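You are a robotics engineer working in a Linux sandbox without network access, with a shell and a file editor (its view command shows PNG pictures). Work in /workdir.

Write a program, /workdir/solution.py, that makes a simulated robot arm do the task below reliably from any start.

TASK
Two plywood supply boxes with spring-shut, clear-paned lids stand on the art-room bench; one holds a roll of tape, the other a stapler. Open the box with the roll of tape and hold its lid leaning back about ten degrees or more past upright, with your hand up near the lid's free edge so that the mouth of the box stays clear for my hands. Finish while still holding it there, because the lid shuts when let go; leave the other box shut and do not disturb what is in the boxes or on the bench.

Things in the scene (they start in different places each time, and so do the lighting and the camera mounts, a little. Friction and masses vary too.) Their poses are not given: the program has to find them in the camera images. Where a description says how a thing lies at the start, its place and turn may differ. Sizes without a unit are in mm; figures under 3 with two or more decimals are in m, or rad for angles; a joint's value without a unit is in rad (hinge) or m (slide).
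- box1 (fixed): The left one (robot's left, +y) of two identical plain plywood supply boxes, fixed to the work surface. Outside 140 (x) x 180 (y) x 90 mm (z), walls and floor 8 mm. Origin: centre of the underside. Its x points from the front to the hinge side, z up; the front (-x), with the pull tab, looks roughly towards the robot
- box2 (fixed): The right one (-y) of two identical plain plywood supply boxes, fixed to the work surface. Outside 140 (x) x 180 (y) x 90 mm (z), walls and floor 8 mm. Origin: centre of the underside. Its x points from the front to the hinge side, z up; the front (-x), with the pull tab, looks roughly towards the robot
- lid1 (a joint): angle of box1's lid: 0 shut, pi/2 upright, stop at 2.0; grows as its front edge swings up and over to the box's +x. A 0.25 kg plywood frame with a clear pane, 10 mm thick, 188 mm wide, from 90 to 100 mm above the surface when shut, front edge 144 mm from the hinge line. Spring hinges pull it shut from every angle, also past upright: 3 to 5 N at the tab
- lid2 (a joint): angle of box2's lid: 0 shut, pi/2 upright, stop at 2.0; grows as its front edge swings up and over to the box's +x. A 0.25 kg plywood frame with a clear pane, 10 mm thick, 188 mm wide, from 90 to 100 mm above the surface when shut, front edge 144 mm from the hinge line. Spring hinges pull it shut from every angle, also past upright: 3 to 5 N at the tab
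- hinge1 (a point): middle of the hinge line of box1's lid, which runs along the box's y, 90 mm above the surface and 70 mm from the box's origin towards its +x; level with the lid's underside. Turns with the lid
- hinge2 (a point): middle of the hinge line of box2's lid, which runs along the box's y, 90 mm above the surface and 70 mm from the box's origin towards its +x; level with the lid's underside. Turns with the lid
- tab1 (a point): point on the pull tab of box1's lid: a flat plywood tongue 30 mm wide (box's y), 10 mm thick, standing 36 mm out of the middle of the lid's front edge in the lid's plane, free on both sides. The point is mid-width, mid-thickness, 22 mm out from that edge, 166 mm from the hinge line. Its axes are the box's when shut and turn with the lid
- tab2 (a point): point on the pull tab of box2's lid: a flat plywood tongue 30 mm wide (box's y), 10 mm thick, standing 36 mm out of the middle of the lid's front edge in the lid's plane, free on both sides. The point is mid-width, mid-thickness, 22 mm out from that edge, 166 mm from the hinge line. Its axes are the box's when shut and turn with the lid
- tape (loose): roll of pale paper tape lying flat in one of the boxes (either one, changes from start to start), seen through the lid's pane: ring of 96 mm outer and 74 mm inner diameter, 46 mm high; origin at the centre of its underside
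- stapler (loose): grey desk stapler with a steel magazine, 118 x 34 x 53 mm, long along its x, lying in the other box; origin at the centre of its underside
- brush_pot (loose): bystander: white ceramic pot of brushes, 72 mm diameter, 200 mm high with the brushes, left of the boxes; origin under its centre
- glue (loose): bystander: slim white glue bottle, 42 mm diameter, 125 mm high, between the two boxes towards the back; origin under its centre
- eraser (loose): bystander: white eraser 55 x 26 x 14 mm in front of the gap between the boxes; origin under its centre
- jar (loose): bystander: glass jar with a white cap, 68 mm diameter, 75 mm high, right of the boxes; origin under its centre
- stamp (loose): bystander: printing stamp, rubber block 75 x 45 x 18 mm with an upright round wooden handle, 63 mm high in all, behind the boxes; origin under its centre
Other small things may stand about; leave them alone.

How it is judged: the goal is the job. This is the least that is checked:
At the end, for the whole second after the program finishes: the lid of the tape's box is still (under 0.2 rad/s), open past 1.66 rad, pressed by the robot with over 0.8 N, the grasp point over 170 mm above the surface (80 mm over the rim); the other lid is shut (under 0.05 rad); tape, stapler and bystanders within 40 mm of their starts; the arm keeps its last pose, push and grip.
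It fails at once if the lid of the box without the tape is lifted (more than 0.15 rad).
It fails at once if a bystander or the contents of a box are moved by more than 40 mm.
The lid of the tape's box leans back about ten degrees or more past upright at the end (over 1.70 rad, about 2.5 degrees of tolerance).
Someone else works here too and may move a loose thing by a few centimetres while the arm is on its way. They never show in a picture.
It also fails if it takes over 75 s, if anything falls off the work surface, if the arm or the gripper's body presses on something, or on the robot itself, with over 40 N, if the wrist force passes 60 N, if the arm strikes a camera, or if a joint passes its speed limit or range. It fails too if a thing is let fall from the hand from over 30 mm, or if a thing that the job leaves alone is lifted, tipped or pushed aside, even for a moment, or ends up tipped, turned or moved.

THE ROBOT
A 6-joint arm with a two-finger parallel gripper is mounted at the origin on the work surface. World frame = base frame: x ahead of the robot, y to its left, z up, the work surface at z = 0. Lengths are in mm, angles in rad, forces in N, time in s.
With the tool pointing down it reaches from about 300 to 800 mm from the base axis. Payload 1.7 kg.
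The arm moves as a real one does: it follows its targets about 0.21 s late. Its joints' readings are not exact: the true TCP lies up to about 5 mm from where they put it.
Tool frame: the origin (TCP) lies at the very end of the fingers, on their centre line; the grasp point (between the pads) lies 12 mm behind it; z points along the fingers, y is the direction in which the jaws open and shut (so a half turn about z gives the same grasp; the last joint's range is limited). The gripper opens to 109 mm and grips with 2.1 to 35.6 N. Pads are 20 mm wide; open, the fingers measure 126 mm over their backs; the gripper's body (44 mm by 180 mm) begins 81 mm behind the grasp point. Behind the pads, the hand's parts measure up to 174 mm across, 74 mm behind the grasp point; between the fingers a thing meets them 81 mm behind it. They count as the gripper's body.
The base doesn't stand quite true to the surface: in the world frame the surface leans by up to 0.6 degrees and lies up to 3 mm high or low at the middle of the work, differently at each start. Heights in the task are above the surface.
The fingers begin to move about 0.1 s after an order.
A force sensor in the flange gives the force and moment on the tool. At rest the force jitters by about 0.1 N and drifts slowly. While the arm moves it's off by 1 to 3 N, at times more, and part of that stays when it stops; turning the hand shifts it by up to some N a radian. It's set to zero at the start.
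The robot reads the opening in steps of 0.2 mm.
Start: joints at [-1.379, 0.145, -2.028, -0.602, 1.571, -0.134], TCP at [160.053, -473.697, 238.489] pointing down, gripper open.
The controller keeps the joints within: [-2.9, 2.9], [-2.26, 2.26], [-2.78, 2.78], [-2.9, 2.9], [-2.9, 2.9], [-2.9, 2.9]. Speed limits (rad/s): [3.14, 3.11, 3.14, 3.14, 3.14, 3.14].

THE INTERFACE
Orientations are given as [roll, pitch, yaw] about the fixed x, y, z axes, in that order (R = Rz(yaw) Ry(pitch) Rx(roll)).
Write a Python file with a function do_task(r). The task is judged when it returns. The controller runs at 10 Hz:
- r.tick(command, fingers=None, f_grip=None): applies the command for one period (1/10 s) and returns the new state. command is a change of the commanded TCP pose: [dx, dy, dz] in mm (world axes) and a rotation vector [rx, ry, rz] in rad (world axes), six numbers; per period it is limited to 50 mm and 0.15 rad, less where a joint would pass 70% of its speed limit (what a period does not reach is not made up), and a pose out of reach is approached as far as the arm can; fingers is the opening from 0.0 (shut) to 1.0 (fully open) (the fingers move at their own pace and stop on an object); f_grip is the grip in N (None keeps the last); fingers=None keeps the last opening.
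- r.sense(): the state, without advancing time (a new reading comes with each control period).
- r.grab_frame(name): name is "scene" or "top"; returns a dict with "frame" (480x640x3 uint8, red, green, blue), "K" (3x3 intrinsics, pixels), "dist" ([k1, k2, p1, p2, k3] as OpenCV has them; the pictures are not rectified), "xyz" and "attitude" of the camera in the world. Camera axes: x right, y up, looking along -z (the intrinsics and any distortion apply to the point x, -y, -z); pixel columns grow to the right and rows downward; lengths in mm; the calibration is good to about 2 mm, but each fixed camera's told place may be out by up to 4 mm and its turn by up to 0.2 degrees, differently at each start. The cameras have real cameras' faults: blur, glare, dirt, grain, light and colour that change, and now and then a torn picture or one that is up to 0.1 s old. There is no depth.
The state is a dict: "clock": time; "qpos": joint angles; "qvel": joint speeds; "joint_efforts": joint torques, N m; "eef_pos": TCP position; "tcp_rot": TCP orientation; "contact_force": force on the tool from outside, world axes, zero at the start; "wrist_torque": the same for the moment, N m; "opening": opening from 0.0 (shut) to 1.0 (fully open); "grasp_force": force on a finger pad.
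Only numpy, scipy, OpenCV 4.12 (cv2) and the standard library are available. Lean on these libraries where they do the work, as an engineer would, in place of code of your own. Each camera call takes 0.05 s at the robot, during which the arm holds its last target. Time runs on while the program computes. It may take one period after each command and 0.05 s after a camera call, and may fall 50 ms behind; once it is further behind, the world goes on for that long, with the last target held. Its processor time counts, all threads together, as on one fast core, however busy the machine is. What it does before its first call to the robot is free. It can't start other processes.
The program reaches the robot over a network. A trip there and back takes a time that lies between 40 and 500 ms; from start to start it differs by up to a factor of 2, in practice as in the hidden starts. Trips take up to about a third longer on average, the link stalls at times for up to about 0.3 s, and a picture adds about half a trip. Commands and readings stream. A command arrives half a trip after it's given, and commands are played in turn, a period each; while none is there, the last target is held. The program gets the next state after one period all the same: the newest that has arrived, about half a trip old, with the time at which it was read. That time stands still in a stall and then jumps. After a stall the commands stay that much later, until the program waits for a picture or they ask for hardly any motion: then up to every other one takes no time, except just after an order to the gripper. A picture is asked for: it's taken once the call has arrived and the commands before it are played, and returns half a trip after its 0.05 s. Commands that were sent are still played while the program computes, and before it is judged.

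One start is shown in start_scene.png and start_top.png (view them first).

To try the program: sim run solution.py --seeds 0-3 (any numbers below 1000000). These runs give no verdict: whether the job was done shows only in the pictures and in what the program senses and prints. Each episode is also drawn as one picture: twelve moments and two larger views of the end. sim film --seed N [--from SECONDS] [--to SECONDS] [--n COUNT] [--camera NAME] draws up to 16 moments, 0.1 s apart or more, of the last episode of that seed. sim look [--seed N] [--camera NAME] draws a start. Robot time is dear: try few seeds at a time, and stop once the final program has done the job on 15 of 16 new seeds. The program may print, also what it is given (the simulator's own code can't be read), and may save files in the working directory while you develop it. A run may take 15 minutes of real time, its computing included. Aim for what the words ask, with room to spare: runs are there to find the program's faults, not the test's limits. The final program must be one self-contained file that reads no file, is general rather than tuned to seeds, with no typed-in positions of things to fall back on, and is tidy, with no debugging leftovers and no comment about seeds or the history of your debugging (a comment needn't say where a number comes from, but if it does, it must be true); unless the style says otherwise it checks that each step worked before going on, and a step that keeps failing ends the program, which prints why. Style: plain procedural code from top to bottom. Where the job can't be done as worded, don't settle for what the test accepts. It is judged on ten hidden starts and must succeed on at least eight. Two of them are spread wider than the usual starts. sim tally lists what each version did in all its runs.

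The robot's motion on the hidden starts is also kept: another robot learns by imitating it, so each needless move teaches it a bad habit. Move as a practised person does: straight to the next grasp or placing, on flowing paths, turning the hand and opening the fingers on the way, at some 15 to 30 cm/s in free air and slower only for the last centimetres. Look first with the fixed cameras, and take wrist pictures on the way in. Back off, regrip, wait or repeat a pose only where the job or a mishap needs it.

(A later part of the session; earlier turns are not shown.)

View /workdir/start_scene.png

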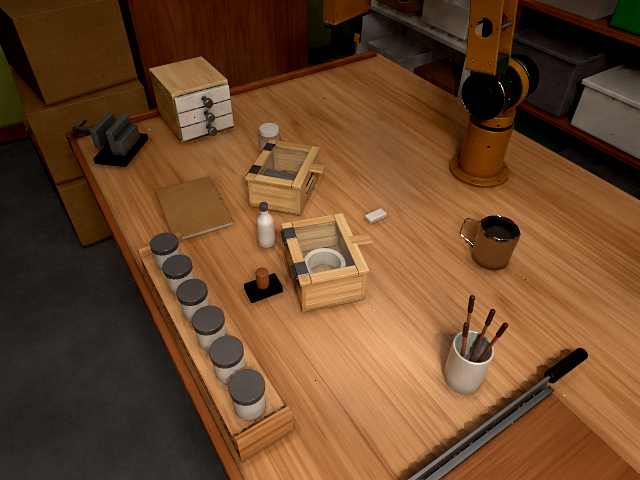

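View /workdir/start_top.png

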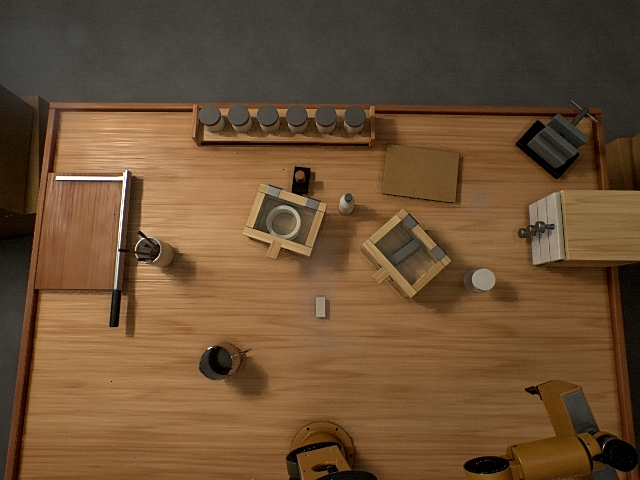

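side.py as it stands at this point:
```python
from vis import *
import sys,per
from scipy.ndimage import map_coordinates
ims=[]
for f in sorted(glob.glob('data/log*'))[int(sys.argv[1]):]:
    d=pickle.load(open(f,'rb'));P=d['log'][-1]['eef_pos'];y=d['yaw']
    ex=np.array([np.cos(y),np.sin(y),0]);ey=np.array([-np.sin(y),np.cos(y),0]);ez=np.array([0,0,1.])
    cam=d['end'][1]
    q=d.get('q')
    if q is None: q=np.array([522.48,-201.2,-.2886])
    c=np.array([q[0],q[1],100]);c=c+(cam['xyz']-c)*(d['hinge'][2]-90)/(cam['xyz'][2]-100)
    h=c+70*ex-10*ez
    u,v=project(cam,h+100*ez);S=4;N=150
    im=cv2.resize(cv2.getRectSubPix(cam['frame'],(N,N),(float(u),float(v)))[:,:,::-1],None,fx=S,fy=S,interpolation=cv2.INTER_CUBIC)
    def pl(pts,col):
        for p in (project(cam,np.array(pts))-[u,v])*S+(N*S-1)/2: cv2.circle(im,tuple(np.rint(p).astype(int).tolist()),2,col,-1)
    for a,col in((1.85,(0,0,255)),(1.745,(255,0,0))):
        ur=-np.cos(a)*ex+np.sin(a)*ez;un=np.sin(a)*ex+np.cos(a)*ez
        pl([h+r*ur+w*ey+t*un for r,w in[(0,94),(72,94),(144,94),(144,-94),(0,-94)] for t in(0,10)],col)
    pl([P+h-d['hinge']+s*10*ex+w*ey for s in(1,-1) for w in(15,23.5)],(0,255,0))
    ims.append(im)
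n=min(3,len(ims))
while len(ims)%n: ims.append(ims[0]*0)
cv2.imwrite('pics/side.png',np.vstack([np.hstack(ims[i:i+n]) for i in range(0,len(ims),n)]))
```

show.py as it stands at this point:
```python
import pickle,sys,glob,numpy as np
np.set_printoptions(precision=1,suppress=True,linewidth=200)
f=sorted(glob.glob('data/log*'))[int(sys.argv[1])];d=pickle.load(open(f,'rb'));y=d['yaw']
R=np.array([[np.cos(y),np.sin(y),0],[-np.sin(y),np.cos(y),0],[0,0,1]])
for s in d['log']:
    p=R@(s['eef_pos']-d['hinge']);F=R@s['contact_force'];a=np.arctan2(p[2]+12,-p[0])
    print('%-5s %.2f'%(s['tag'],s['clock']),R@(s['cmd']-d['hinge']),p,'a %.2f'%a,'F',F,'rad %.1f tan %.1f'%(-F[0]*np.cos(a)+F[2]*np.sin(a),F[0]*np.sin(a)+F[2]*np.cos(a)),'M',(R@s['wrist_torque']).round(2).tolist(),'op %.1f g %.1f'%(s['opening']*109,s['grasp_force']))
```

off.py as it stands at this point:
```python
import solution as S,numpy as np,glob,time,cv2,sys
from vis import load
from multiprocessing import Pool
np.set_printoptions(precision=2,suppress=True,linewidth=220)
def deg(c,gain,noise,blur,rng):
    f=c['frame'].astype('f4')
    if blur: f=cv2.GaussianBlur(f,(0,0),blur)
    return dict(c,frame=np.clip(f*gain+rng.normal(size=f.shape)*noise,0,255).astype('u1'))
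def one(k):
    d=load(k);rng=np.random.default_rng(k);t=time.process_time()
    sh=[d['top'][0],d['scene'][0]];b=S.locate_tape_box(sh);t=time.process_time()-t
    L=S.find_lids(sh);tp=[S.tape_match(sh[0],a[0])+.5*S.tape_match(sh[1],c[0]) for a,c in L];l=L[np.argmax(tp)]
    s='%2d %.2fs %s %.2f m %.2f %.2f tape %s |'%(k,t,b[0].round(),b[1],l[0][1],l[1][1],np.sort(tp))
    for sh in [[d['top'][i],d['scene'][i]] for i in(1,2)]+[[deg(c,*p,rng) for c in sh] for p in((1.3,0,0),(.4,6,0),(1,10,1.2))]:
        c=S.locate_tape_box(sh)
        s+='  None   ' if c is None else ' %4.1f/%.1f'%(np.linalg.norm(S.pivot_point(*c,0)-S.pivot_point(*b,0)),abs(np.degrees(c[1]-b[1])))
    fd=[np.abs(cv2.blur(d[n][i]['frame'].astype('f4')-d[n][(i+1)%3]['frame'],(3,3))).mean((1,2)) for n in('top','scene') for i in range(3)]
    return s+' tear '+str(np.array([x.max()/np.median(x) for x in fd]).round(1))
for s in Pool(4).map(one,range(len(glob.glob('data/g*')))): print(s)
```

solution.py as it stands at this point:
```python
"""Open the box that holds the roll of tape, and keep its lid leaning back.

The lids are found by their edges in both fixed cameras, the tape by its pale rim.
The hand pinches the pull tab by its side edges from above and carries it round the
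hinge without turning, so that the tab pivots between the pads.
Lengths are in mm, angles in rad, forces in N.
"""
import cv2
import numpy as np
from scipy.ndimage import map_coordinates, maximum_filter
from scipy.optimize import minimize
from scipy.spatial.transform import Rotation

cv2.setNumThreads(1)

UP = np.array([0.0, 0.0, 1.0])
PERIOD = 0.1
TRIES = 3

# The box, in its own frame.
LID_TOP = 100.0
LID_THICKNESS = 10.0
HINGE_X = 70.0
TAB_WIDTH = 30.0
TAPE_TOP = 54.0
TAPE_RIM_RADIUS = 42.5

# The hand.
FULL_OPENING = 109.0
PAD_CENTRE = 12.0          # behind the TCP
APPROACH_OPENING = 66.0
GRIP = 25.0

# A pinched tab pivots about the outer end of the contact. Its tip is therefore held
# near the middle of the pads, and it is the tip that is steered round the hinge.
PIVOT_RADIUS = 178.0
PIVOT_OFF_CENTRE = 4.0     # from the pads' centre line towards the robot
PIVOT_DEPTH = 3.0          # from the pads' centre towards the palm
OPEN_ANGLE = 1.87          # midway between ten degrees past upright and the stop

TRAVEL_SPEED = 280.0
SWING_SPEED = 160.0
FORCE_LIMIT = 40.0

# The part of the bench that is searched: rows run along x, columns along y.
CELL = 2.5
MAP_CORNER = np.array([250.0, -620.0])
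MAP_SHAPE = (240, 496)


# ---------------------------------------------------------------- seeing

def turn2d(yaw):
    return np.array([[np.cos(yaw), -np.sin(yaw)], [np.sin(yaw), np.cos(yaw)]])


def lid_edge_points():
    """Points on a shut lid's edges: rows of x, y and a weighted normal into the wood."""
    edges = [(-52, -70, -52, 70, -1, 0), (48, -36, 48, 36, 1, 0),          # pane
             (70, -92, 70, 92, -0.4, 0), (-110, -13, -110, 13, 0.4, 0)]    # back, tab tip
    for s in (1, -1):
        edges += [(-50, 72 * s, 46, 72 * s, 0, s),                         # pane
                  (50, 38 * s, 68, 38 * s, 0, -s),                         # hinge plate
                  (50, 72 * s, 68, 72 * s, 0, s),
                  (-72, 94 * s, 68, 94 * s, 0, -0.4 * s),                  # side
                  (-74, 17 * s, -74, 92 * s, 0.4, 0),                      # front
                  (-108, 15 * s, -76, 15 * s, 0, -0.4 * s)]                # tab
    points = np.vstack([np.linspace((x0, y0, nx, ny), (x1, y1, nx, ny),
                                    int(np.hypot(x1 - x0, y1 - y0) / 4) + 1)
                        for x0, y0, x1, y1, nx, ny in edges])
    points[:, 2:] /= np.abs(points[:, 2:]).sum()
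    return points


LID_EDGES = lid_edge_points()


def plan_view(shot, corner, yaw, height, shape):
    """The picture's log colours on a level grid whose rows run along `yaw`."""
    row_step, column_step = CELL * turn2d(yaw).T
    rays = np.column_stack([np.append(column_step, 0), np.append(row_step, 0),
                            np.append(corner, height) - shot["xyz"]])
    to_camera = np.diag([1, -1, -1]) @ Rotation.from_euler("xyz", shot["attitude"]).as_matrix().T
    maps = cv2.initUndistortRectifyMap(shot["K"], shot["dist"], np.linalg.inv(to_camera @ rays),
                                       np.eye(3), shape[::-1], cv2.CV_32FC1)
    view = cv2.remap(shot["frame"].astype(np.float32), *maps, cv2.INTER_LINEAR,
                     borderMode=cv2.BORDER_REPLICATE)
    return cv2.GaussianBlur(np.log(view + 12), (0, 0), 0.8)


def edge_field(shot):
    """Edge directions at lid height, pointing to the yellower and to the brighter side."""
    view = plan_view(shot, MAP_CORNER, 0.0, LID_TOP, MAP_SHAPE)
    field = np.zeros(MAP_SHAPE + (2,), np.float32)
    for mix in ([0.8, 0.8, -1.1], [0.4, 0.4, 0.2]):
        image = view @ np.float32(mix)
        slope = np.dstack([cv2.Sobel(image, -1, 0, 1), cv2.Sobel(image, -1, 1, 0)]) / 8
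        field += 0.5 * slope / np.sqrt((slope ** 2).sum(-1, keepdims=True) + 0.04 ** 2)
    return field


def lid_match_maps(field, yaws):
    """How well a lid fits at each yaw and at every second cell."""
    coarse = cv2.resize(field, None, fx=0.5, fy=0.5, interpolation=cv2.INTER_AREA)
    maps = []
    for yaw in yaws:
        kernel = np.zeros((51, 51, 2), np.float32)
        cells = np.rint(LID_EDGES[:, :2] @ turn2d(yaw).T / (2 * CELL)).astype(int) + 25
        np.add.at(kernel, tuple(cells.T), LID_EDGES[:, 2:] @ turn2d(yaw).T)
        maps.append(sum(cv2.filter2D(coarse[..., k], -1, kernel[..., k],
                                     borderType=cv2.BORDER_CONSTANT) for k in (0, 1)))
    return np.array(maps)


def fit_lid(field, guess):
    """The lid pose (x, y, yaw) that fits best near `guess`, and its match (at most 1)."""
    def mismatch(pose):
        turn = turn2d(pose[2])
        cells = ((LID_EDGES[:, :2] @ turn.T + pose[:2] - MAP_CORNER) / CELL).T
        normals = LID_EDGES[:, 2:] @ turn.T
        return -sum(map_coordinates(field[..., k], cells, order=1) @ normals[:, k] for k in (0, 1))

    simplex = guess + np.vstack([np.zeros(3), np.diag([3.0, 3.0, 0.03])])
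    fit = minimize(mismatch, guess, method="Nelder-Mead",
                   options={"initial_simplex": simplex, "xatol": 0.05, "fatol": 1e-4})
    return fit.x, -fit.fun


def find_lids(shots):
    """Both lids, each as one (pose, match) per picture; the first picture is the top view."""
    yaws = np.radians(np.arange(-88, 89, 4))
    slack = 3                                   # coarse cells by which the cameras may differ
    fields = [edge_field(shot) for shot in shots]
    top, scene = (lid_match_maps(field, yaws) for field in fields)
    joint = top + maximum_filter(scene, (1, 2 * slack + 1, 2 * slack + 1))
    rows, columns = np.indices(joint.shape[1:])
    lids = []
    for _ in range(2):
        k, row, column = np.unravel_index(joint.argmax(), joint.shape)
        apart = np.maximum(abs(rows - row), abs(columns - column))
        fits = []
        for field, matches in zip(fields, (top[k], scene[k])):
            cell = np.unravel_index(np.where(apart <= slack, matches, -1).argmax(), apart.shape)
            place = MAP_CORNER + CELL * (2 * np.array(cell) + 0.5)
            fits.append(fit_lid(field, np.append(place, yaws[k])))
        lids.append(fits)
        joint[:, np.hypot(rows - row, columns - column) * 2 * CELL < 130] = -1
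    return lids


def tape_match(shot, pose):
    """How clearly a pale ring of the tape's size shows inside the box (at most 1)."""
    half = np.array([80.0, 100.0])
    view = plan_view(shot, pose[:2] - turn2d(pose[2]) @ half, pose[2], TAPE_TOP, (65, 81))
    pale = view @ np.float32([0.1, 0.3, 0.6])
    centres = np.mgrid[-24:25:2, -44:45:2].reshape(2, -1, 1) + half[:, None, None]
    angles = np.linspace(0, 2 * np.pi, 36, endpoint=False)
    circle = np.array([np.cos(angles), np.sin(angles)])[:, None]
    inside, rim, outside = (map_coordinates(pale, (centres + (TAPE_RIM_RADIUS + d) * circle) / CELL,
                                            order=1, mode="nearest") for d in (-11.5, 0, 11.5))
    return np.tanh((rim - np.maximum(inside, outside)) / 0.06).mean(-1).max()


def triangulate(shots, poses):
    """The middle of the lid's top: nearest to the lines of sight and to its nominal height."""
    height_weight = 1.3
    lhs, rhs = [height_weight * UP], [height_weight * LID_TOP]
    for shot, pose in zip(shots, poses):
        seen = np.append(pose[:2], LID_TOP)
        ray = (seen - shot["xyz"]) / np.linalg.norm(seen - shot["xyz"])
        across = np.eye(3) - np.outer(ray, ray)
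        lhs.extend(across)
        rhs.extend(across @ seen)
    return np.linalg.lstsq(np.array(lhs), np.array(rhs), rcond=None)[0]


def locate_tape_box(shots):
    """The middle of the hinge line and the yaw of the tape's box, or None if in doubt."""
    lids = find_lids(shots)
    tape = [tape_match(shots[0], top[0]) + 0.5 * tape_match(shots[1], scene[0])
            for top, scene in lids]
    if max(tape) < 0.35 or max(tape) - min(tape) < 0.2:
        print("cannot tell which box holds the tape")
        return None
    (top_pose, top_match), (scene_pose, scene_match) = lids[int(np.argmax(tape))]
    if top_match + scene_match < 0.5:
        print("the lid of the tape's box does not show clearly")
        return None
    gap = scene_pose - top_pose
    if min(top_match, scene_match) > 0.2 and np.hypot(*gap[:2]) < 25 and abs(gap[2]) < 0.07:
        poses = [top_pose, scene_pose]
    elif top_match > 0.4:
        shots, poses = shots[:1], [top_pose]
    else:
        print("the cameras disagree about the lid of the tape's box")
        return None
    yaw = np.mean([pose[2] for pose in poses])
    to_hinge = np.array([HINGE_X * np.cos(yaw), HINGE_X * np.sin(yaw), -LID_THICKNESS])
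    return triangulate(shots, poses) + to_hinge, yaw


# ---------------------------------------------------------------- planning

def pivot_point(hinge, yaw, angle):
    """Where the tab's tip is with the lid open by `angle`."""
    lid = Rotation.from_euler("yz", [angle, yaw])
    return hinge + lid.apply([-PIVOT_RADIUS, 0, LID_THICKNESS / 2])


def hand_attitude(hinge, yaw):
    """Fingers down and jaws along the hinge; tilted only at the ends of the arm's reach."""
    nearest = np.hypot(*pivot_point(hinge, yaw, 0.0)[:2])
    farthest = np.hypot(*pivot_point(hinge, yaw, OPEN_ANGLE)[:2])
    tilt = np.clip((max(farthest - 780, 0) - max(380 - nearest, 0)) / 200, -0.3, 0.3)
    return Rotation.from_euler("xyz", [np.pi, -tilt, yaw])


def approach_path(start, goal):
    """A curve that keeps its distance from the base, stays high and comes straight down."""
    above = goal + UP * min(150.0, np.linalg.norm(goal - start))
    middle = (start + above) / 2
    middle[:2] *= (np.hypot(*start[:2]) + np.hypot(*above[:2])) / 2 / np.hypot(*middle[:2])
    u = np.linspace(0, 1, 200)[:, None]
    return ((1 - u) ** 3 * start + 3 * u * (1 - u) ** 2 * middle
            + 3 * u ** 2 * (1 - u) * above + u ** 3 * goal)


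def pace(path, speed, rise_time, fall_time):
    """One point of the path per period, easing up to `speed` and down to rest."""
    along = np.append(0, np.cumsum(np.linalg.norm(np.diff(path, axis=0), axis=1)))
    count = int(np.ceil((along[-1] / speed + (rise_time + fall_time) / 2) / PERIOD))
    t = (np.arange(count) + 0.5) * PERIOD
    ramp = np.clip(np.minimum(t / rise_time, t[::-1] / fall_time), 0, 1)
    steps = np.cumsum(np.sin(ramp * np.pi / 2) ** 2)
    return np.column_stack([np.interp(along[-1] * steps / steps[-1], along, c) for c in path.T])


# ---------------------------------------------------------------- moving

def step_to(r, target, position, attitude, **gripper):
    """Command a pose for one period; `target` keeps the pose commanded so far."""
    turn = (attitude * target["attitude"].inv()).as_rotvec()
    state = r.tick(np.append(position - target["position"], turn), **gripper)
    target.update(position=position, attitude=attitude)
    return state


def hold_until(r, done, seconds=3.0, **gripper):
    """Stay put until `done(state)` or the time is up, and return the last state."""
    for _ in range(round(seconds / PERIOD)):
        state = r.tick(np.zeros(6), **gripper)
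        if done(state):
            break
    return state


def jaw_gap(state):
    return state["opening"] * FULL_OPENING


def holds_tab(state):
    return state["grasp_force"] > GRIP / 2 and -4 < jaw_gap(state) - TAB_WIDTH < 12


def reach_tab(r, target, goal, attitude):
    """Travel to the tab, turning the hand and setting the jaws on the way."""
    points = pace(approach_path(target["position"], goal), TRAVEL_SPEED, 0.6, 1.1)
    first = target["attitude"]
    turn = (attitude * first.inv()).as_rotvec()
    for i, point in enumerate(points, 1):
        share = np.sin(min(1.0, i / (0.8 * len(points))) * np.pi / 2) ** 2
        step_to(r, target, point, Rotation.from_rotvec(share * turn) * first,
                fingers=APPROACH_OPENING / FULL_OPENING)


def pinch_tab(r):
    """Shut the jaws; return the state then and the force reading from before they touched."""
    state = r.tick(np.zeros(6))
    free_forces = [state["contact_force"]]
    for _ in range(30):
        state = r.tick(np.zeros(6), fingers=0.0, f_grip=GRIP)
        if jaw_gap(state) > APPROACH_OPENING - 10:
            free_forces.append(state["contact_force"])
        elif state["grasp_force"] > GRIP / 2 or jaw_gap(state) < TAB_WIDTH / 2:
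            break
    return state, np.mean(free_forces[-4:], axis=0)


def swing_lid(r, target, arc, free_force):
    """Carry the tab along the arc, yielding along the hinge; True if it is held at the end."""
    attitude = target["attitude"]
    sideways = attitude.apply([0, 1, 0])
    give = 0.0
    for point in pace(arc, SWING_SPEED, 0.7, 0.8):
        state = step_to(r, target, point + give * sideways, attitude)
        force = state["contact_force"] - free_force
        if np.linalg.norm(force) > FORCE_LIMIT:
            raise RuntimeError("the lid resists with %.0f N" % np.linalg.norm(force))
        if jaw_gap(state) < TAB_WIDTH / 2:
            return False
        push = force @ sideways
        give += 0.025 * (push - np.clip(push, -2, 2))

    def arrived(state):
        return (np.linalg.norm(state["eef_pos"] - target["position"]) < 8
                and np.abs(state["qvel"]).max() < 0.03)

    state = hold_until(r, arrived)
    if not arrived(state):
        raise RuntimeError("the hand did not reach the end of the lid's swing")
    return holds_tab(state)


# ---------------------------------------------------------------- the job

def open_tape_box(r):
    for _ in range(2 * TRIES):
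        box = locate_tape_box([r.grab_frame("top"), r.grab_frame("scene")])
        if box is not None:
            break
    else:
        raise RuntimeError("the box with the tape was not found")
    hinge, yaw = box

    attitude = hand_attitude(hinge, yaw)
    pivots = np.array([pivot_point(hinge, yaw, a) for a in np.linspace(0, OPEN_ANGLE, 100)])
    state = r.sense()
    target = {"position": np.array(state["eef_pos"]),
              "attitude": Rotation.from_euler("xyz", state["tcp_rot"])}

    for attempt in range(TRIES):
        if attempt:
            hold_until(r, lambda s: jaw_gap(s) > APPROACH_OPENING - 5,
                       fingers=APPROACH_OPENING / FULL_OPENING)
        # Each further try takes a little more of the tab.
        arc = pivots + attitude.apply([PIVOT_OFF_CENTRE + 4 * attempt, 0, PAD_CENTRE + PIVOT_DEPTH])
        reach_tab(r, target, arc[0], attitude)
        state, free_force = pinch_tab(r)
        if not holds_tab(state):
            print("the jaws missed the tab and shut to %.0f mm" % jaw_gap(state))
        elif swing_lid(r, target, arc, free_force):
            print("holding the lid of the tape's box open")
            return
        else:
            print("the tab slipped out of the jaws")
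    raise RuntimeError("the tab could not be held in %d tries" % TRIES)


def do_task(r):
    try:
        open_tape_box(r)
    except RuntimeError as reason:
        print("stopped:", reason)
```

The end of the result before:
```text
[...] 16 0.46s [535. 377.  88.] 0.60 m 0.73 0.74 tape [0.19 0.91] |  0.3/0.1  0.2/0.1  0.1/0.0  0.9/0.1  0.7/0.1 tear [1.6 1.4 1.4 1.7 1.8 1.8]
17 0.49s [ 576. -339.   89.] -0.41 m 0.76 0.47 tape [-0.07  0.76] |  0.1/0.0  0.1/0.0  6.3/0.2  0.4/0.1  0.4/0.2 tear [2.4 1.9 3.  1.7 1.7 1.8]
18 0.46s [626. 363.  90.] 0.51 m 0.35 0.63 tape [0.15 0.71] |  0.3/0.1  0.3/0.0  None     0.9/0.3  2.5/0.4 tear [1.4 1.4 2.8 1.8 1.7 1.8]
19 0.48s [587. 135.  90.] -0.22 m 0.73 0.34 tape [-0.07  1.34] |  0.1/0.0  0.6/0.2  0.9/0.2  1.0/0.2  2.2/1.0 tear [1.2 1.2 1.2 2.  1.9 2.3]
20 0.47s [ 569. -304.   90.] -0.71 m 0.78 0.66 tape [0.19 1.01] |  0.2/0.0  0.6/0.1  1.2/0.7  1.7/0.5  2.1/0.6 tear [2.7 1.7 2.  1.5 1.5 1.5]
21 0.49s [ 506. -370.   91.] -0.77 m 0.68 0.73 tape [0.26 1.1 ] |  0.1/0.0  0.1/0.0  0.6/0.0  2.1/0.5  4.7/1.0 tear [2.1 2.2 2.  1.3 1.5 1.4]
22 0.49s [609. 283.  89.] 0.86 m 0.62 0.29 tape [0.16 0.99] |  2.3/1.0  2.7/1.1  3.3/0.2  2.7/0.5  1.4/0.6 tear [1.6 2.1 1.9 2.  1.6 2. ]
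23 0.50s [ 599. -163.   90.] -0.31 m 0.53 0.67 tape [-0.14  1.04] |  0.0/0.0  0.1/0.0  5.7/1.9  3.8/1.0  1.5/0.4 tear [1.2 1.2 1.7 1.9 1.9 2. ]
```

```bash
cd /workdir; python3 - <<'E'
s=open('solution.py').read()
s=s.replace('''    field = np.zeros(MAP_SHAPE + (2,), np.float32)
    for mix in ([0.8, 0.8, -1.1], [0.4, 0.4, 0.2]):
''','''    # Overexposed wood loses its colour, so only brightness counts there.
    burnt = cv2.dilate(np.float32(view[..., 1] > np.log(240 + 12)), np.ones((5, 5)))[..., None]
    field = np.zeros(MAP_SHAPE + (2,), np.float32)
    for mix, weight in (([0.8, 0.8, -1.1], (1 - burnt) / 2), ([0.35, 0.35, 0.3], (1 + burnt) / 2)):
''').replace("field += 0.5 * slope","field += weight * slope")
s=s.replace('''    elif top_match > 0.4:
        shots, poses = shots[:1], [top_pose]
''','''    elif top_match > 0.35:
        shots, poses = shots[:1], [top_pose]
    elif scene_match > 0.45:
        shots, poses = shots[1:], [scene_pose]
''')
open('solution.py','w').write(s)
E
sed -i 's/((1.3,0,0),(.4,6,0),(1,10,1.2))/((1.3,0,0),(1.6,5,0),(.4,6,0),(1,10,1.2))/; s/return s+.*/return s/' off.py
OMP_NUM_THREADS=1 OPENBLAS_NUM_THREADS=1 python3 off.py
cat > mkdev.py <<'E'
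# solution.py plus logging, for development only
import sys
s=open('solution.py').read()
for a in sys.argv[1:]:
    x,y=a.split('=>');assert x in s;s=s.replace(x,y)
s+='''
import pickle,time
_do=do_task;_loc=locate_tape_box;_D={}
_fl=find_lids
def find_lids(shots):
    _D['lids']=_fl(shots);return _D['lids']
def locate_tape_box(shots):
    b=_loc(shots);_D['shots']=shots
    if b is not None:
        _D['hinge'],_D['yaw']=b
        l=min(_D['lids'],key=lambda l:np.hypot(*(l[0][0][:2]-b[0][:2])));_D['q']=l[1][0];_D['p']=l[0][0]
        print('hinge',b[0].round(),'yaw %.2f'%b[1],'match %.2f %.2f'%(l[0][1],l[1][1]),'gap',(l[1][0]-l[0][0]).round(2))
    return b
class _R:
    def __init__(s,r): s.r=r;s.log=[];s.c=None
    def sense(s):
        x=s.r.sense();s.c=x['eef_pos'].copy();return x
    def grab_frame(s,n): return s.r.grab_frame(n)
    def tick(s,c,**k):
        x=s.r.tick(c,**k);s.c=s.c+c[:3];s.log.append(dict(x,cmd=s.c,tag='m' if np.any(c) else 'h'));return x
def do_task(r):
    R=_R(r);_do(R)
    for i in range(10): R.tick(np.zeros(6))
    _D['end']=[r.grab_frame(n) for n in('top','scene')];_D['log']=R.log
    f='/workdir/data/log9%d.pkl'%(time.time()*1000);pickle.dump(_D,open(f,'wb'));print(f[-12:])
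'''
open('dev.py','w').write(s)
E
python3 mkdev.py; sim run dev.py --seeds 0-2; python3 side.py -3;python3 show.py -1 | cut -c1-150 | tail -70
```

View /workdir/pics/side.png

```text
 0 0.59s [ 530. -302.   90.] -0.76 m 0.70 0.68 tape [0.12 0.7 ] |  0.2/0.1  0.0/0.0  0.4/0.0  0.6/0.1  0.5/0.0  0.5/0.1
 1 0.57s [ 596. -213.   92.] -0.28 m 0.71 0.66 tape [-0.    0.92] |  0.2/0.1  0.2/0.1  0.2/0.1  0.9/0.3  2.0/0.8  0.7/0.0
 2 0.59s [ 616. -260.   88.] -0.67 m 0.66 0.64 tape [0.21 0.73] |  0.3/0.1  0.3/0.1  0.2/0.2  0.8/0.3  1.1/0.1  1.7/0.2
 3 0.57s [676. 139.  92.] 0.29 m 0.64 0.72 tape [0.3  1.14] |  0.5/0.1  0.3/0.2  0.3/0.0  1.3/0.3  0.5/0.2  0.7/0.0
 4 0.59s [635. 176.  89.] -0.04 m 0.55 0.52 tape [0.04 1.28] |  0.2/0.1  0.1/0.0  0.8/0.1  0.9/0.2  3.3/1.3  2.8/1.2
 5 0.57s [ 598. -139.   90.] -0.38 m 0.82 0.66 tape [0.17 0.87] |  0.2/0.1  0.3/0.1  0.3/0.2  0.2/0.1  0.4/0.2  0.3/0.0
 6 0.61s [ 574. -346.   90.] -0.49 m 0.55 0.57 tape [0.11 0.93] |  0.2/0.0  0.1/0.1  0.1/0.2  0.2/0.1  1.3/0.2  1.2/0.4
 7 0.57s [ 641. -257.   90.] -0.10 m 0.66 0.64 tape [0.09 0.92] |  0.1/0.0  0.1/0.0  0.2/0.1  3.5/1.2  1.9/0.5  3.0/0.7
 8 0.53s [ 591. -195.   89.] -0.42 m 0.65 0.61 tape [-0.01  0.82] |  0.6/0.1  0.6/0.2  0.4/0.1  1.2/0.3  1.5/0.2  0.8/0.4
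 9 0.55s [697. -25.  90.] 0.22 m 0.84 0.55 tape [0.1  0.91] |  0.2/0.0  0.1/0.0  0.2/0.1  0.7/0.5  4.4/1.1  1.0/0.6
10 0.53s [627. 149.  90.] 0.07 m 0.68 0.70 tape [0.02 0.96] |  0.2/0.1  0.0/0.0  0.2/0.0  0.4/0.0  1.4/0.2  0.5/0.0
11 0.54s [665. 242.  89.] -0.16 m 0.67 0.49 tape [0.06 1.31] |  0.3/0.1  0.4/0.1  0.1/0.0  0.6/0.1  0.4/0.0  0.7/0.4
12 0.53s [ 548. -347.   90.] -0.72 m 0.58 0.69 tape [-0.04  0.87] |  0.0/0.0  0.3/0.1  2.3/0.7  2.2/0.5  3.1/0.6  3.0/0.9
13 0.55s [577. 293.  91.] 0.61 m 0.66 0.67 tape [0.34 0.99] |  0.1/0.0  0.1/0.0  0.3/0.1  2.3/0.4  2.6/0.1  0.9/0.6
14 0.52s [612. 216.  90.] -0.20 m 0.61 0.63 tape [0.23 1.38] |  0.0/0.0  0.2/0.0  0.2/0.1  2.4/0.5  1.7/0.6  0.8/0.2
15 0.54s [ 567. -171.   89.] -0.13 m 0.58 0.61 tape [0.16 1.  ] |  0.8/0.5  1.1/0.0  1.6/0.5  1.0/0.4  0.6/0.2  3.0/0.2
16 0.59s [535. 377.  88.] 0.60 m 0.73 0.74 tape [0.19 0.91] |  0.2/0.1  0.2/0.1  0.1/0.0  0.4/0.1  1.2/0.1  0.5/0.1
17 0.60s [ 576. -339.   89.] -0.40 m 0.76 0.64 tape [0.06 0.76] |  0.1/0.0  0.1/0.0  0.1/0.1  0.2/0.2  0.5/0.2  0.3/0.1
18 0.58s [624. 360.  90.] 0.51 m 0.79 0.68 tape [0.15 0.73] |  0.4/0.1  0.6/0.2  0.6/0.3  0.8/0.4  2.0/0.1  0.9/0.3
19 0.60s [587. 135.  91.] -0.21 m 0.72 0.77 tape [-0.06  1.34] |  0.1/0.0  0.1/0.0  0.4/0.2  1.0/0.2  1.6/0.5  2.7/0.5
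20 0.59s [ 569. -304.   90.] -0.71 m 0.78 0.65 tape [0.21 1.  ] |  0.1/0.0  1.1/0.2  1.4/0.3  0.9/0.1  2.0/0.7  0.8/0.2
21 0.60s [ 506. -370.   91.] -0.77 m 0.68 0.72 tape [0.21 1.1 ] |  0.0/0.0  0.1/0.0  0.6/0.0  2.5/0.5  3.0/0.7  2.6/0.7
22 0.60s [608. 283.  89.] 0.87 m 0.61 0.71 tape [0.16 1.  ] |  0.3/0.2  0.3/0.2  0.4/0.2  0.2/0.3  0.6/0.2  1.1/0.0
23 0.61s [ 599. -163.   90.] -0.31 m 0.53 0.72 tape [-0.14  1.04] |  0.2/0.0  0.1/0.1  5.4/2.0  4.3/0.2  1.7/0.3  2.1/0.3
seed 0: ran (11.35 s, 0.5 s of it while the program computed)
  peaks (forces smoothed over 0.04 s; joint_speed as a share of its limit): {'wrist_N': 15.37, 'joint_speed': 0.24}
  printed:
    hinge [ 596. -213.   92.] yaw -0.28 match 0.71 0.66 gap [-10.81  -5.06  -0.02]
    holding the lid of the tape's box open
    24413241.pkl
seed 1: ran (10.47 s, 0.46 s of it while the program computed)
  peaks (forces smoothed over 0.04 s; joint_speed as a share of its limit): {'wrist_N': 17.65, 'joint_speed': 0.27}
  printed:
    hinge [ 530. -302.   90.] yaw -0.76 match 0.70 0.68 gap [ 5.41 -5.93 -0.  ]
    holding the lid of the tape's box open
    24413025.pkl
seed 2: ran (10.83 s, 0.46 s of it while the program computed)
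  peaks (forces smoothed over 0.04 s; joint_speed as a share of its limit): {'wrist_N': 16.01, 'joint_speed': 0.21}
  printed:
    hinge [ 616. -260.   88.] yaw -0.67 match 0.66 0.64 gap [ 1.200e-01  1.609e+01 -1.000e-02]
    holding the lid of the tape's box open
    24413050.pkl
seed 0 drawn, picture: /workdir/pics/film_29_0.png
seed 1 drawn, picture: /workdir/pics/film_29_1.png
seed 2 drawn, picture: /workdir/pics/film_29_2.png
3 run
m     2.15 [-258.9 -229.6  140.1] [-321.2 -337.1  145.5] a 0.46 F [-2.2  0.  -0.7] rad 1.7 tan -1.6 M [-0.03, 0.05, 0.01] op 66.1 g 0.0
m     2.24 [-246.9 -204.7  137.7] [-309.3 -319.4  145.2] a 0.47 F [-0.5 -1.3  0.3] rad 0.6 tan 0.1 M [-0.02, 0.04, -0.0] op 66.1 g 0.0
m     2.34 [-235.6 -179.6  134.4] [-295.4 -297.4  144.6] a 0.49 F [-1.1  0.8 -0.2] rad 0.9 tan -0.7 M [-0.02, 0.06, 0.0] op 66.1 g 0.0
m     2.43 [-224.9 -154.3  130. ] [-282.8 -276.1  143.8] a 0.50 F [-1.2 -0.1 -1.4] rad 0.3 tan -1.8 M [-0.02, 0.06, 0.0] op 66.1 g 0.0
m     2.55 [-214.9 -129.1  124.2] [-267.4 -248.   142.1] a 0.52 F [-2.2 -0.9 -0.1] rad 1.9 tan -1.1 M [-0.03, 0.06, -0.0] op 66.1 g 0.0
m     2.65 [-205.6 -104.   116.7] [-254.9 -223.5  140.2] a 0.54 F [-1.8 -0.9  0.1] rad 1.6 tan -0.8 M [-0.03, 0.09, 0.0] op 66.1 g 0.0
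m     2.73 [-197.1  -79.5  106.8] [-246.  -204.8  138.2] a 0.55 F [-1.9  0.3 -2.1] rad 0.6 tan -2.7 M [-0.04, 0.09, 0.01] op 66.1 g 0.0
m     2.85 [-189.7  -56.3   93.9] [-231.9 -173.5  134.1] a 0.56 F [-2.  -2.6  0.9] rad 2.1 tan -0.3 M [-0.06, 0.1, 0.01] op 66.1 g 0.0
m     2.94 [-183.6  -36.    78. ] [-222.1 -150.6  131.6] a 0.57 F [-2.3 -0.2 -0.1] rad 1.9 tan -1.3 M [-0.04, 0.11, 0.02] op 66.1 g 0.0
m     3.05 [-179.2  -20.4   59.9] [-211.1 -123.6  125.8] a 0.58 F [-3.3 -3.3  1.6] rad 3.6 tan -0.4 M [-0.06, 0.11, 0.01] op 66.1 g 0.0
m     3.15 [-176.5  -10.    41.4] [-202.   -98.9  117.5] a 0.57 F [-3.3 -1.5 -0.4] rad 2.6 tan -2.1 M [-0.06, 0.13, 0.02] op 66.1 g 0.0
m     3.25 [-175.    -4.2   24.6] [-193.7  -75.1  106.7] a 0.55 F [-3.5 -2.6  0.9] rad 3.5 tan -1.1 M [-0.07, 0.14, 0.02] op 66.1 g 0.0
m     3.35 [-174.3   -1.5   11.1] [-186.5  -53.3   93.1] a 0.51 F [-4.  -4.3  0.6] rad 3.8 tan -1.4 M [-0.07, 0.14, 0.02] op 66.1 g 0.0
m     3.45 [-174.1   -0.4    1.2] [-181.   -34.9   76.8] a 0.46 F [-4.7 -2.5  1.7] rad 5.0 tan -0.6 M [-0.06, 0.15, 0.03] op 66.1 g 0.0
m     3.53 [-174.    -0.1   -5.2] [-177.7  -22.8   62.1] a 0.39 F [-3.2 -1.8 -1.7] rad 2.3 tan -2.8 M [-0.06, 0.15, 0.04] op 66.1 g 0.0
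m     3.64 [-174.    -0.    -8.6] [-175.1  -11.9   42.9] a 0.30 F [-5.2 -3.  -1.8] rad 4.4 tan -3.2 M [-0.07, 0.15, 0.03] op 66.1 g 0.0
m     3.74 [-174.    -0.    -9.9] [-174.    -5.8   27. ] a 0.22 F [-4.5 -3.2 -0.3] rad 4.4 tan -1.3 M [-0.07, 0.16, 0.03] op 66.1 g 0.0
m     3.84 [-174.   -0.  -10.] [-173.6   -2.5   14.2] a 0.15 F [-3.9 -2.4  0.3] rad 3.9 tan -0.3 M [-0.09, 0.16, 0.03] op 66.1 g 0.0
h     3.94 [-174.   -0.  -10.] [-173.4   -0.9    4.8] a 0.10 F [-5.1 -2.3 -1. ] rad 5.0 tan -1.5 M [-0.09, 0.16, 0.04] op 66.1 g 0.0
h     4.05 [-174.   -0.  -10.] [-173.3   -0.3   -1.6] a 0.06 F [-4.3 -2.6  0. ] rad 4.3 tan -0.2 M [-0.08, 0.16, 0.03] op 66.1 g 0.0
h     4.14 [-174.   -0.  -10.] [-173.3   -0.3   -5. ] a 0.04 F [-4.2 -3.5 -0.2] rad 4.1 tan -0.4 M [-0.08, 0.15, 0.03] op 66.1 g 0.0
h     4.24 [-174.   -0.  -10.] [-173.4   -0.2   -7. ] a 0.03 F [-4.1 -2.9  0.5] rad 4.1 tan 0.4 M [-0.09, 0.14, 0.03] op 66.1 g 0.0
h     4.33 [-174.   -0.  -10.] [-173.4   -0.2   -7.7] a 0.02 F [-4.5 -2.7 -0.2] rad 4.5 tan -0.4 M [-0.09, 0.15, 0.03] op 65.7 g 0.0
h     4.44 [-174.   -0.  -10.] [-173.4   -0.3   -8.2] a 0.02 F [-4.2 -2.8 -0.1] rad 4.2 tan -0.2 M [-0.09, 0.15, 0.03] op 52.7 g 0.0
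h     4.55 [-174.   -0.  -10.] [-173.6   -0.2   -8.6] a 0.02 F [-4.2 -2.5  0.1] rad 4.2 tan 0.1 M [-0.09, 0.15, 0.03] op 36.1 g 0.0
h     4.64 [-174.   -0.  -10.] [-173.6    0.3   -8.8] a 0.02 F [-4.  -0.7  1.5] rad 4.0 tan 1.4 M [0.35, 0.08, 0.1] op 29.8 g 25.0
m     4.75 [-174.    -0.    -9.8] [-173.6    0.3   -8.9] a 0.02 F [-4.9 -0.7  2.4] rad 5.0 tan 2.3 M [0.36, 0.22, 0.1] op 29.8 g 25.0
m     4.85 [-173.9    0.    -8.1] [-173.6    0.3   -8.9] a 0.02 F [-4.5 -0.8  2.5] rad 4.6 tan 2.4 M [0.34, 0.14, 0.1] op 29.8 g 25.0
m     4.93 [-173.7    0.    -3.7] [-173.6    0.3   -8.9] a 0.02 F [-4.7 -0.4  2.6] rad 4.8 tan 2.6 M [0.35, 0.17, 0.1] op 29.8 g 25.0
m     5.03 [-173.1    0.     4. ] [-173.6    0.3   -9. ] a 0.02 F [-5.6  0.2  3.1] rad 5.7 tan 3.0 M [0.5, 0.33, 0.1] op 29.8 g 25.0
m     5.15 [-171.5    0.1   15. ] [-173.6    0.3   -9. ] a 0.02 F [-5.4  1.3  3. ] rad 5.5 tan 2.9 M [0.7, 0.25, 0.14] op 29.8 g 25.0
m     5.23 [-168.7    0.1   28.5] [-173.6    0.3   -9. ] a 0.02 F [-4.8  1.8  2.6] rad 4.8 tan 2.5 M [0.85, 0.19, 0.14] op 29.8 g 25.0
m     5.35 [-164.3    0.2   43.1] [-173.6    0.3   -6.7] a 0.03 F [ 9.8  0.1 -4.7] rad -10.0 tan -4.4 M [0.38, -2.37, 0.12] op 29.8 g 25.0
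m     5.44 [-158.6    0.2   57.5] [-173.5    0.3   -2.1] a 0.06 F [ 8.5 -0.3 -5.9] rad -8.9 tan -5.4 M [0.4, -2.12, 0.05] op 29.8 g 25.0
m     5.54 [-151.7    0.2   71.4] [-173.2    0.2    5.5] a 0.10 F [ 6.6  1.5 -6.2] rad -7.2 tan -5.5 M [0.66, -1.72, 0.06] op 29.8 g 25.0
m     5.65 [-143.6    0.3   84.6] [-171.9    0.2   16.6] a 0.16 F [ 2.7  4.4 -6.2] rad -3.7 tan -5.7 M [1.27, -1.12, 0.07] op 29.8 g 25.0
m     5.74 [-134.4    0.4   97. ] [-169.7    0.1   27.8] a 0.23 F [-0.4  2.3 -5.4] rad -0.9 tan -5.3 M [0.92, -0.29, 0.08] op 29.8 g 25.0
m     5.85 [-124.2    0.5  108.6] [-165.5    0.1   42. ] a 0.32 F [-5.   2.3 -5.8] rad 3.0 tan -7.0 M [0.91, 0.54, 0.09] op 29.8 g 25.0
m     5.95 [-112.9    0.6  119.3] [-160.1    0.1   55.3] a 0.40 F [-7.8  2.9 -3.2] rad 6.0 tan -6.0 M [0.91, 1.25, 0.09] op 29.8 g 25.0
m     6.05 [-100.8    0.7  128.9] [-153.4    0.    68.2] a 0.48 F [-12.5   2.6  -1.8] rad 10.3 tan -7.4 M [0.93, 1.9, 0.11] op 29.8 g 25.0
m     6.15 [-87.9   0.8 137.5] [-145.1   -0.    81. ] a 0.57 F [-14.8   2.8   0.4] rad 12.6 tan -7.7 M [0.95, 2.24, 0.12] op 29.8 g 25.0
m     6.24 [-74.3   0.8 144.9] [-136.2   -0.1   92.3] a 0.65 F [-15.1   2.1   0.3] rad 12.2 tan -8.9 M [0.95, 2.21, 0.13] op 29.8 g 25.0
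m     6.35 [-60.1   0.9 151.1] [-124.4   -0.1  105. ] a 0.75 F [-5.9  1.  -6.5] rad -0.2 tan -8.8 M [0.77, 0.57, 0.12] op 29.8 g 25.0
m     6.44 [-45.5   1.  156.1] [-113.6   -0.1  116.1] a 0.85 F [ -0.    1.2 -15. ] rad -11.2 tan -10.0 M [0.71, -0.61, 0.11] op 29.8 g 25.0
m     6.55 [-30.4   1.  159.7] [-100.5   -0.   126.7] a 0.94 F [-6.5 -0.2 -9.1] rad -3.5 tan -10.6 M [0.72, 0.54, 0.12] op 29.8 g 25.0
m     6.64 [-15.1   1.  162. ] [-88.6  -0.  134.5] a 1.03 F [-6.5  1.2 -6.8] rad -2.5 tan -9.1 M [0.77, 0.86, 0.11] op 29.8 g 25.0
m     6.73 [  0.3   1.1 163. ] [-76.   -0.  141.3] a 1.11 F [-8.1  0.7 -5.8] rad -1.6 tan -9.8 M [0.77, 1.03, 0.11] op 29.8 g 25.0
m     6.85 [ 15.7   1.1 162.7] [-59.3   0.  148.4] a 1.22 F [-7.4  1.9 -4.1] rad -1.3 tan -8.4 M [0.83, 1.16, 0.09] op 29.8 g 25.0
m     6.94 [ 29.8   1.2 161.2] [-45.8   0.1 152.8] a 1.30 F [-9.2  2.1 -4.1] rad -1.5 tan -10.0 M [0.85, 1.24, 0.08] op 29.8 g 25.0
m     7.04 [ 41.6   1.3 159.1] [-30.6   0.1 156.3] a 1.39 F [-9.4  1.8 -3.4] rad -1.6 tan -9.9 M [0.92, 1.31, 0.07] op 29.8 g 25.0
m     7.13 [ 50.6   1.3 156.9] [-16.5   0.2 158.4] a 1.47 F [-10.6   2.8  -2.4] rad -1.3 tan -10.8 M [0.97, 1.36, 0.05] op 29.8 g 25.0
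m     7.25 [ 56.6   1.4 155.1] [  1.4   0.2 159.5] a 1.58 F [-10.5   3.1  -3.9] rad -4.0 tan -10.5 M [1.0, 1.41, 0.04] op 29.8 g 25.0
m     7.33 [ 59.9   1.5 154.1] [ 13.8   0.3 159.1] a 1.65 F [-9.6  2.7 -2.3] rad -3.1 tan -9.4 M [1.03, 1.44, 0.04] op 29.8 g 25.0
m     7.44 [ 61.1   1.6 153.7] [ 28.3   0.4 157.7] a 1.74 F [-11.    3.9  -1.8] rad -3.6 tan -10.5 M [1.02, 1.44, 0.04] op 29.8 g 25.0
m     7.55 [ 61.2   1.8 153.6] [ 40.2   0.5 155.7] a 1.81 F [-9.5  3.5 -0.9] rad -3.0 tan -9.0 M [1.01, 1.43, 0.03] op 29.8 g 25.0
h     7.65 [ 61.2   1.8 153.6] [ 48.3   0.5 153.7] a 1.85 F [-10.4   2.1  -0.6] rad -3.4 tan -9.8 M [0.96, 1.43, 0.03] op 29.8 g 25.0
h     7.75 [ 61.2   1.8 153.6] [ 53.7   0.5 152.3] a 1.89 F [-10.5   2.4  -0.3] rad -3.6 tan -9.9 M [0.89, 1.42, 0.03] op 29.8 g 25.0
h     7.83 [ 61.2   1.8 153.6] [ 56.4   0.6 151.5] a 1.90 F [-10.1   2.2  -0.3] rad -3.6 tan -9.5 M [0.83, 1.44, 0.04] op 29.8 g 25.0
h     7.95 [ 61.2   1.8 153.6] [ 58.    0.6 150.9] a 1.91 F [-10.4   1.7  -0.9] rad -4.4 tan -9.5 M [0.75, 1.51, 0.04] op 29.8 g 25.0
h     8.05 [ 61.2   1.8 153.6] [ 58.5   0.6 150.8] a 1.92 F [-10.5   1.8  -1.4] rad -4.9 tan -9.4 M [0.74, 1.54, 0.01] op 29.8 g 25.0
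h     8.15 [ 61.2   1.8 153.6] [ 58.7   0.6 150.7] a 1.92 F [-10.7   1.6  -1.3] rad -4.9 tan -9.6 M [0.72, 1.55, 0.04] op 29.8 g 25.0
h     8.23 [ 61.2   1.8 153.6] [ 58.7   0.6 150.7] a 1.92 F [-10.5   1.6  -1.3] rad -4.8 tan -9.5 M [0.71, 1.57, 0.05] op 29.8 g 25.0
h     8.34 [ 61.2   1.8 153.6] [ 58.8   0.6 150.7] a 1.92 F [-10.8   1.5  -1.2] rad -4.8 tan -9.7 M [0.71, 1.53, 0.04] op 29.8 g 25.0
h     8.45 [ 61.2   1.8 153.6] [ 58.8   0.6 150.7] a 1.92 F [-10.6   1.6  -1.2] rad -4.8 tan -9.5 M [0.72, 1.54, 0.04] op 29.8 g 25.0
h     8.54 [ 61.2   1.8 153.6] [ 58.8   0.6 150.7] a 1.92 F [-10.5   1.5  -1.4] rad -4.9 tan -9.4 M [0.73, 1.53, 0.04] op 29.8 g 25.0
h     8.64 [ 61.2   1.8 153.6] [ 58.8   0.6 150.7] a 1.92 F [-10.8   1.4  -1.5] rad -5.1 tan -9.6 M [0.72, 1.54, 0.04] op 29.8 g 25.0
h     8.73 [ 61.2   1.8 153.6] [ 58.8   0.6 150.7] a 1.92 F [-10.5   1.5  -1.4] rad -4.9 tan -9.4 M [0.73, 1.53, 0.04] op 29.8 g 25.0
h     8.83 [ 61.2   1.8 153.6] [ 58.8   0.6 150.7] a 1.92 F [-10.7   1.4  -1.4] rad -5.0 tan -9.5 M [0.73, 1.54, 0.04] op 29.8 g 25.0
h     8.94 [ 61.2   1.8 153.6] [ 58.8   0.6 150.8] a 1.92 F [-10.4   1.5  -1.5] rad -5.0 tan -9.3 M [0.73, 1.54, 0.04] op 29.8 g 25.0
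h     9.04 [ 61.2   1.8 153.6] [ 58.8   0.6 150.7] a 1.92 F [-10.6   1.6  -1.4] rad -4.9 tan -9.5 M [0.72, 1.54, 0.03] op 29.8 g 25.0
```

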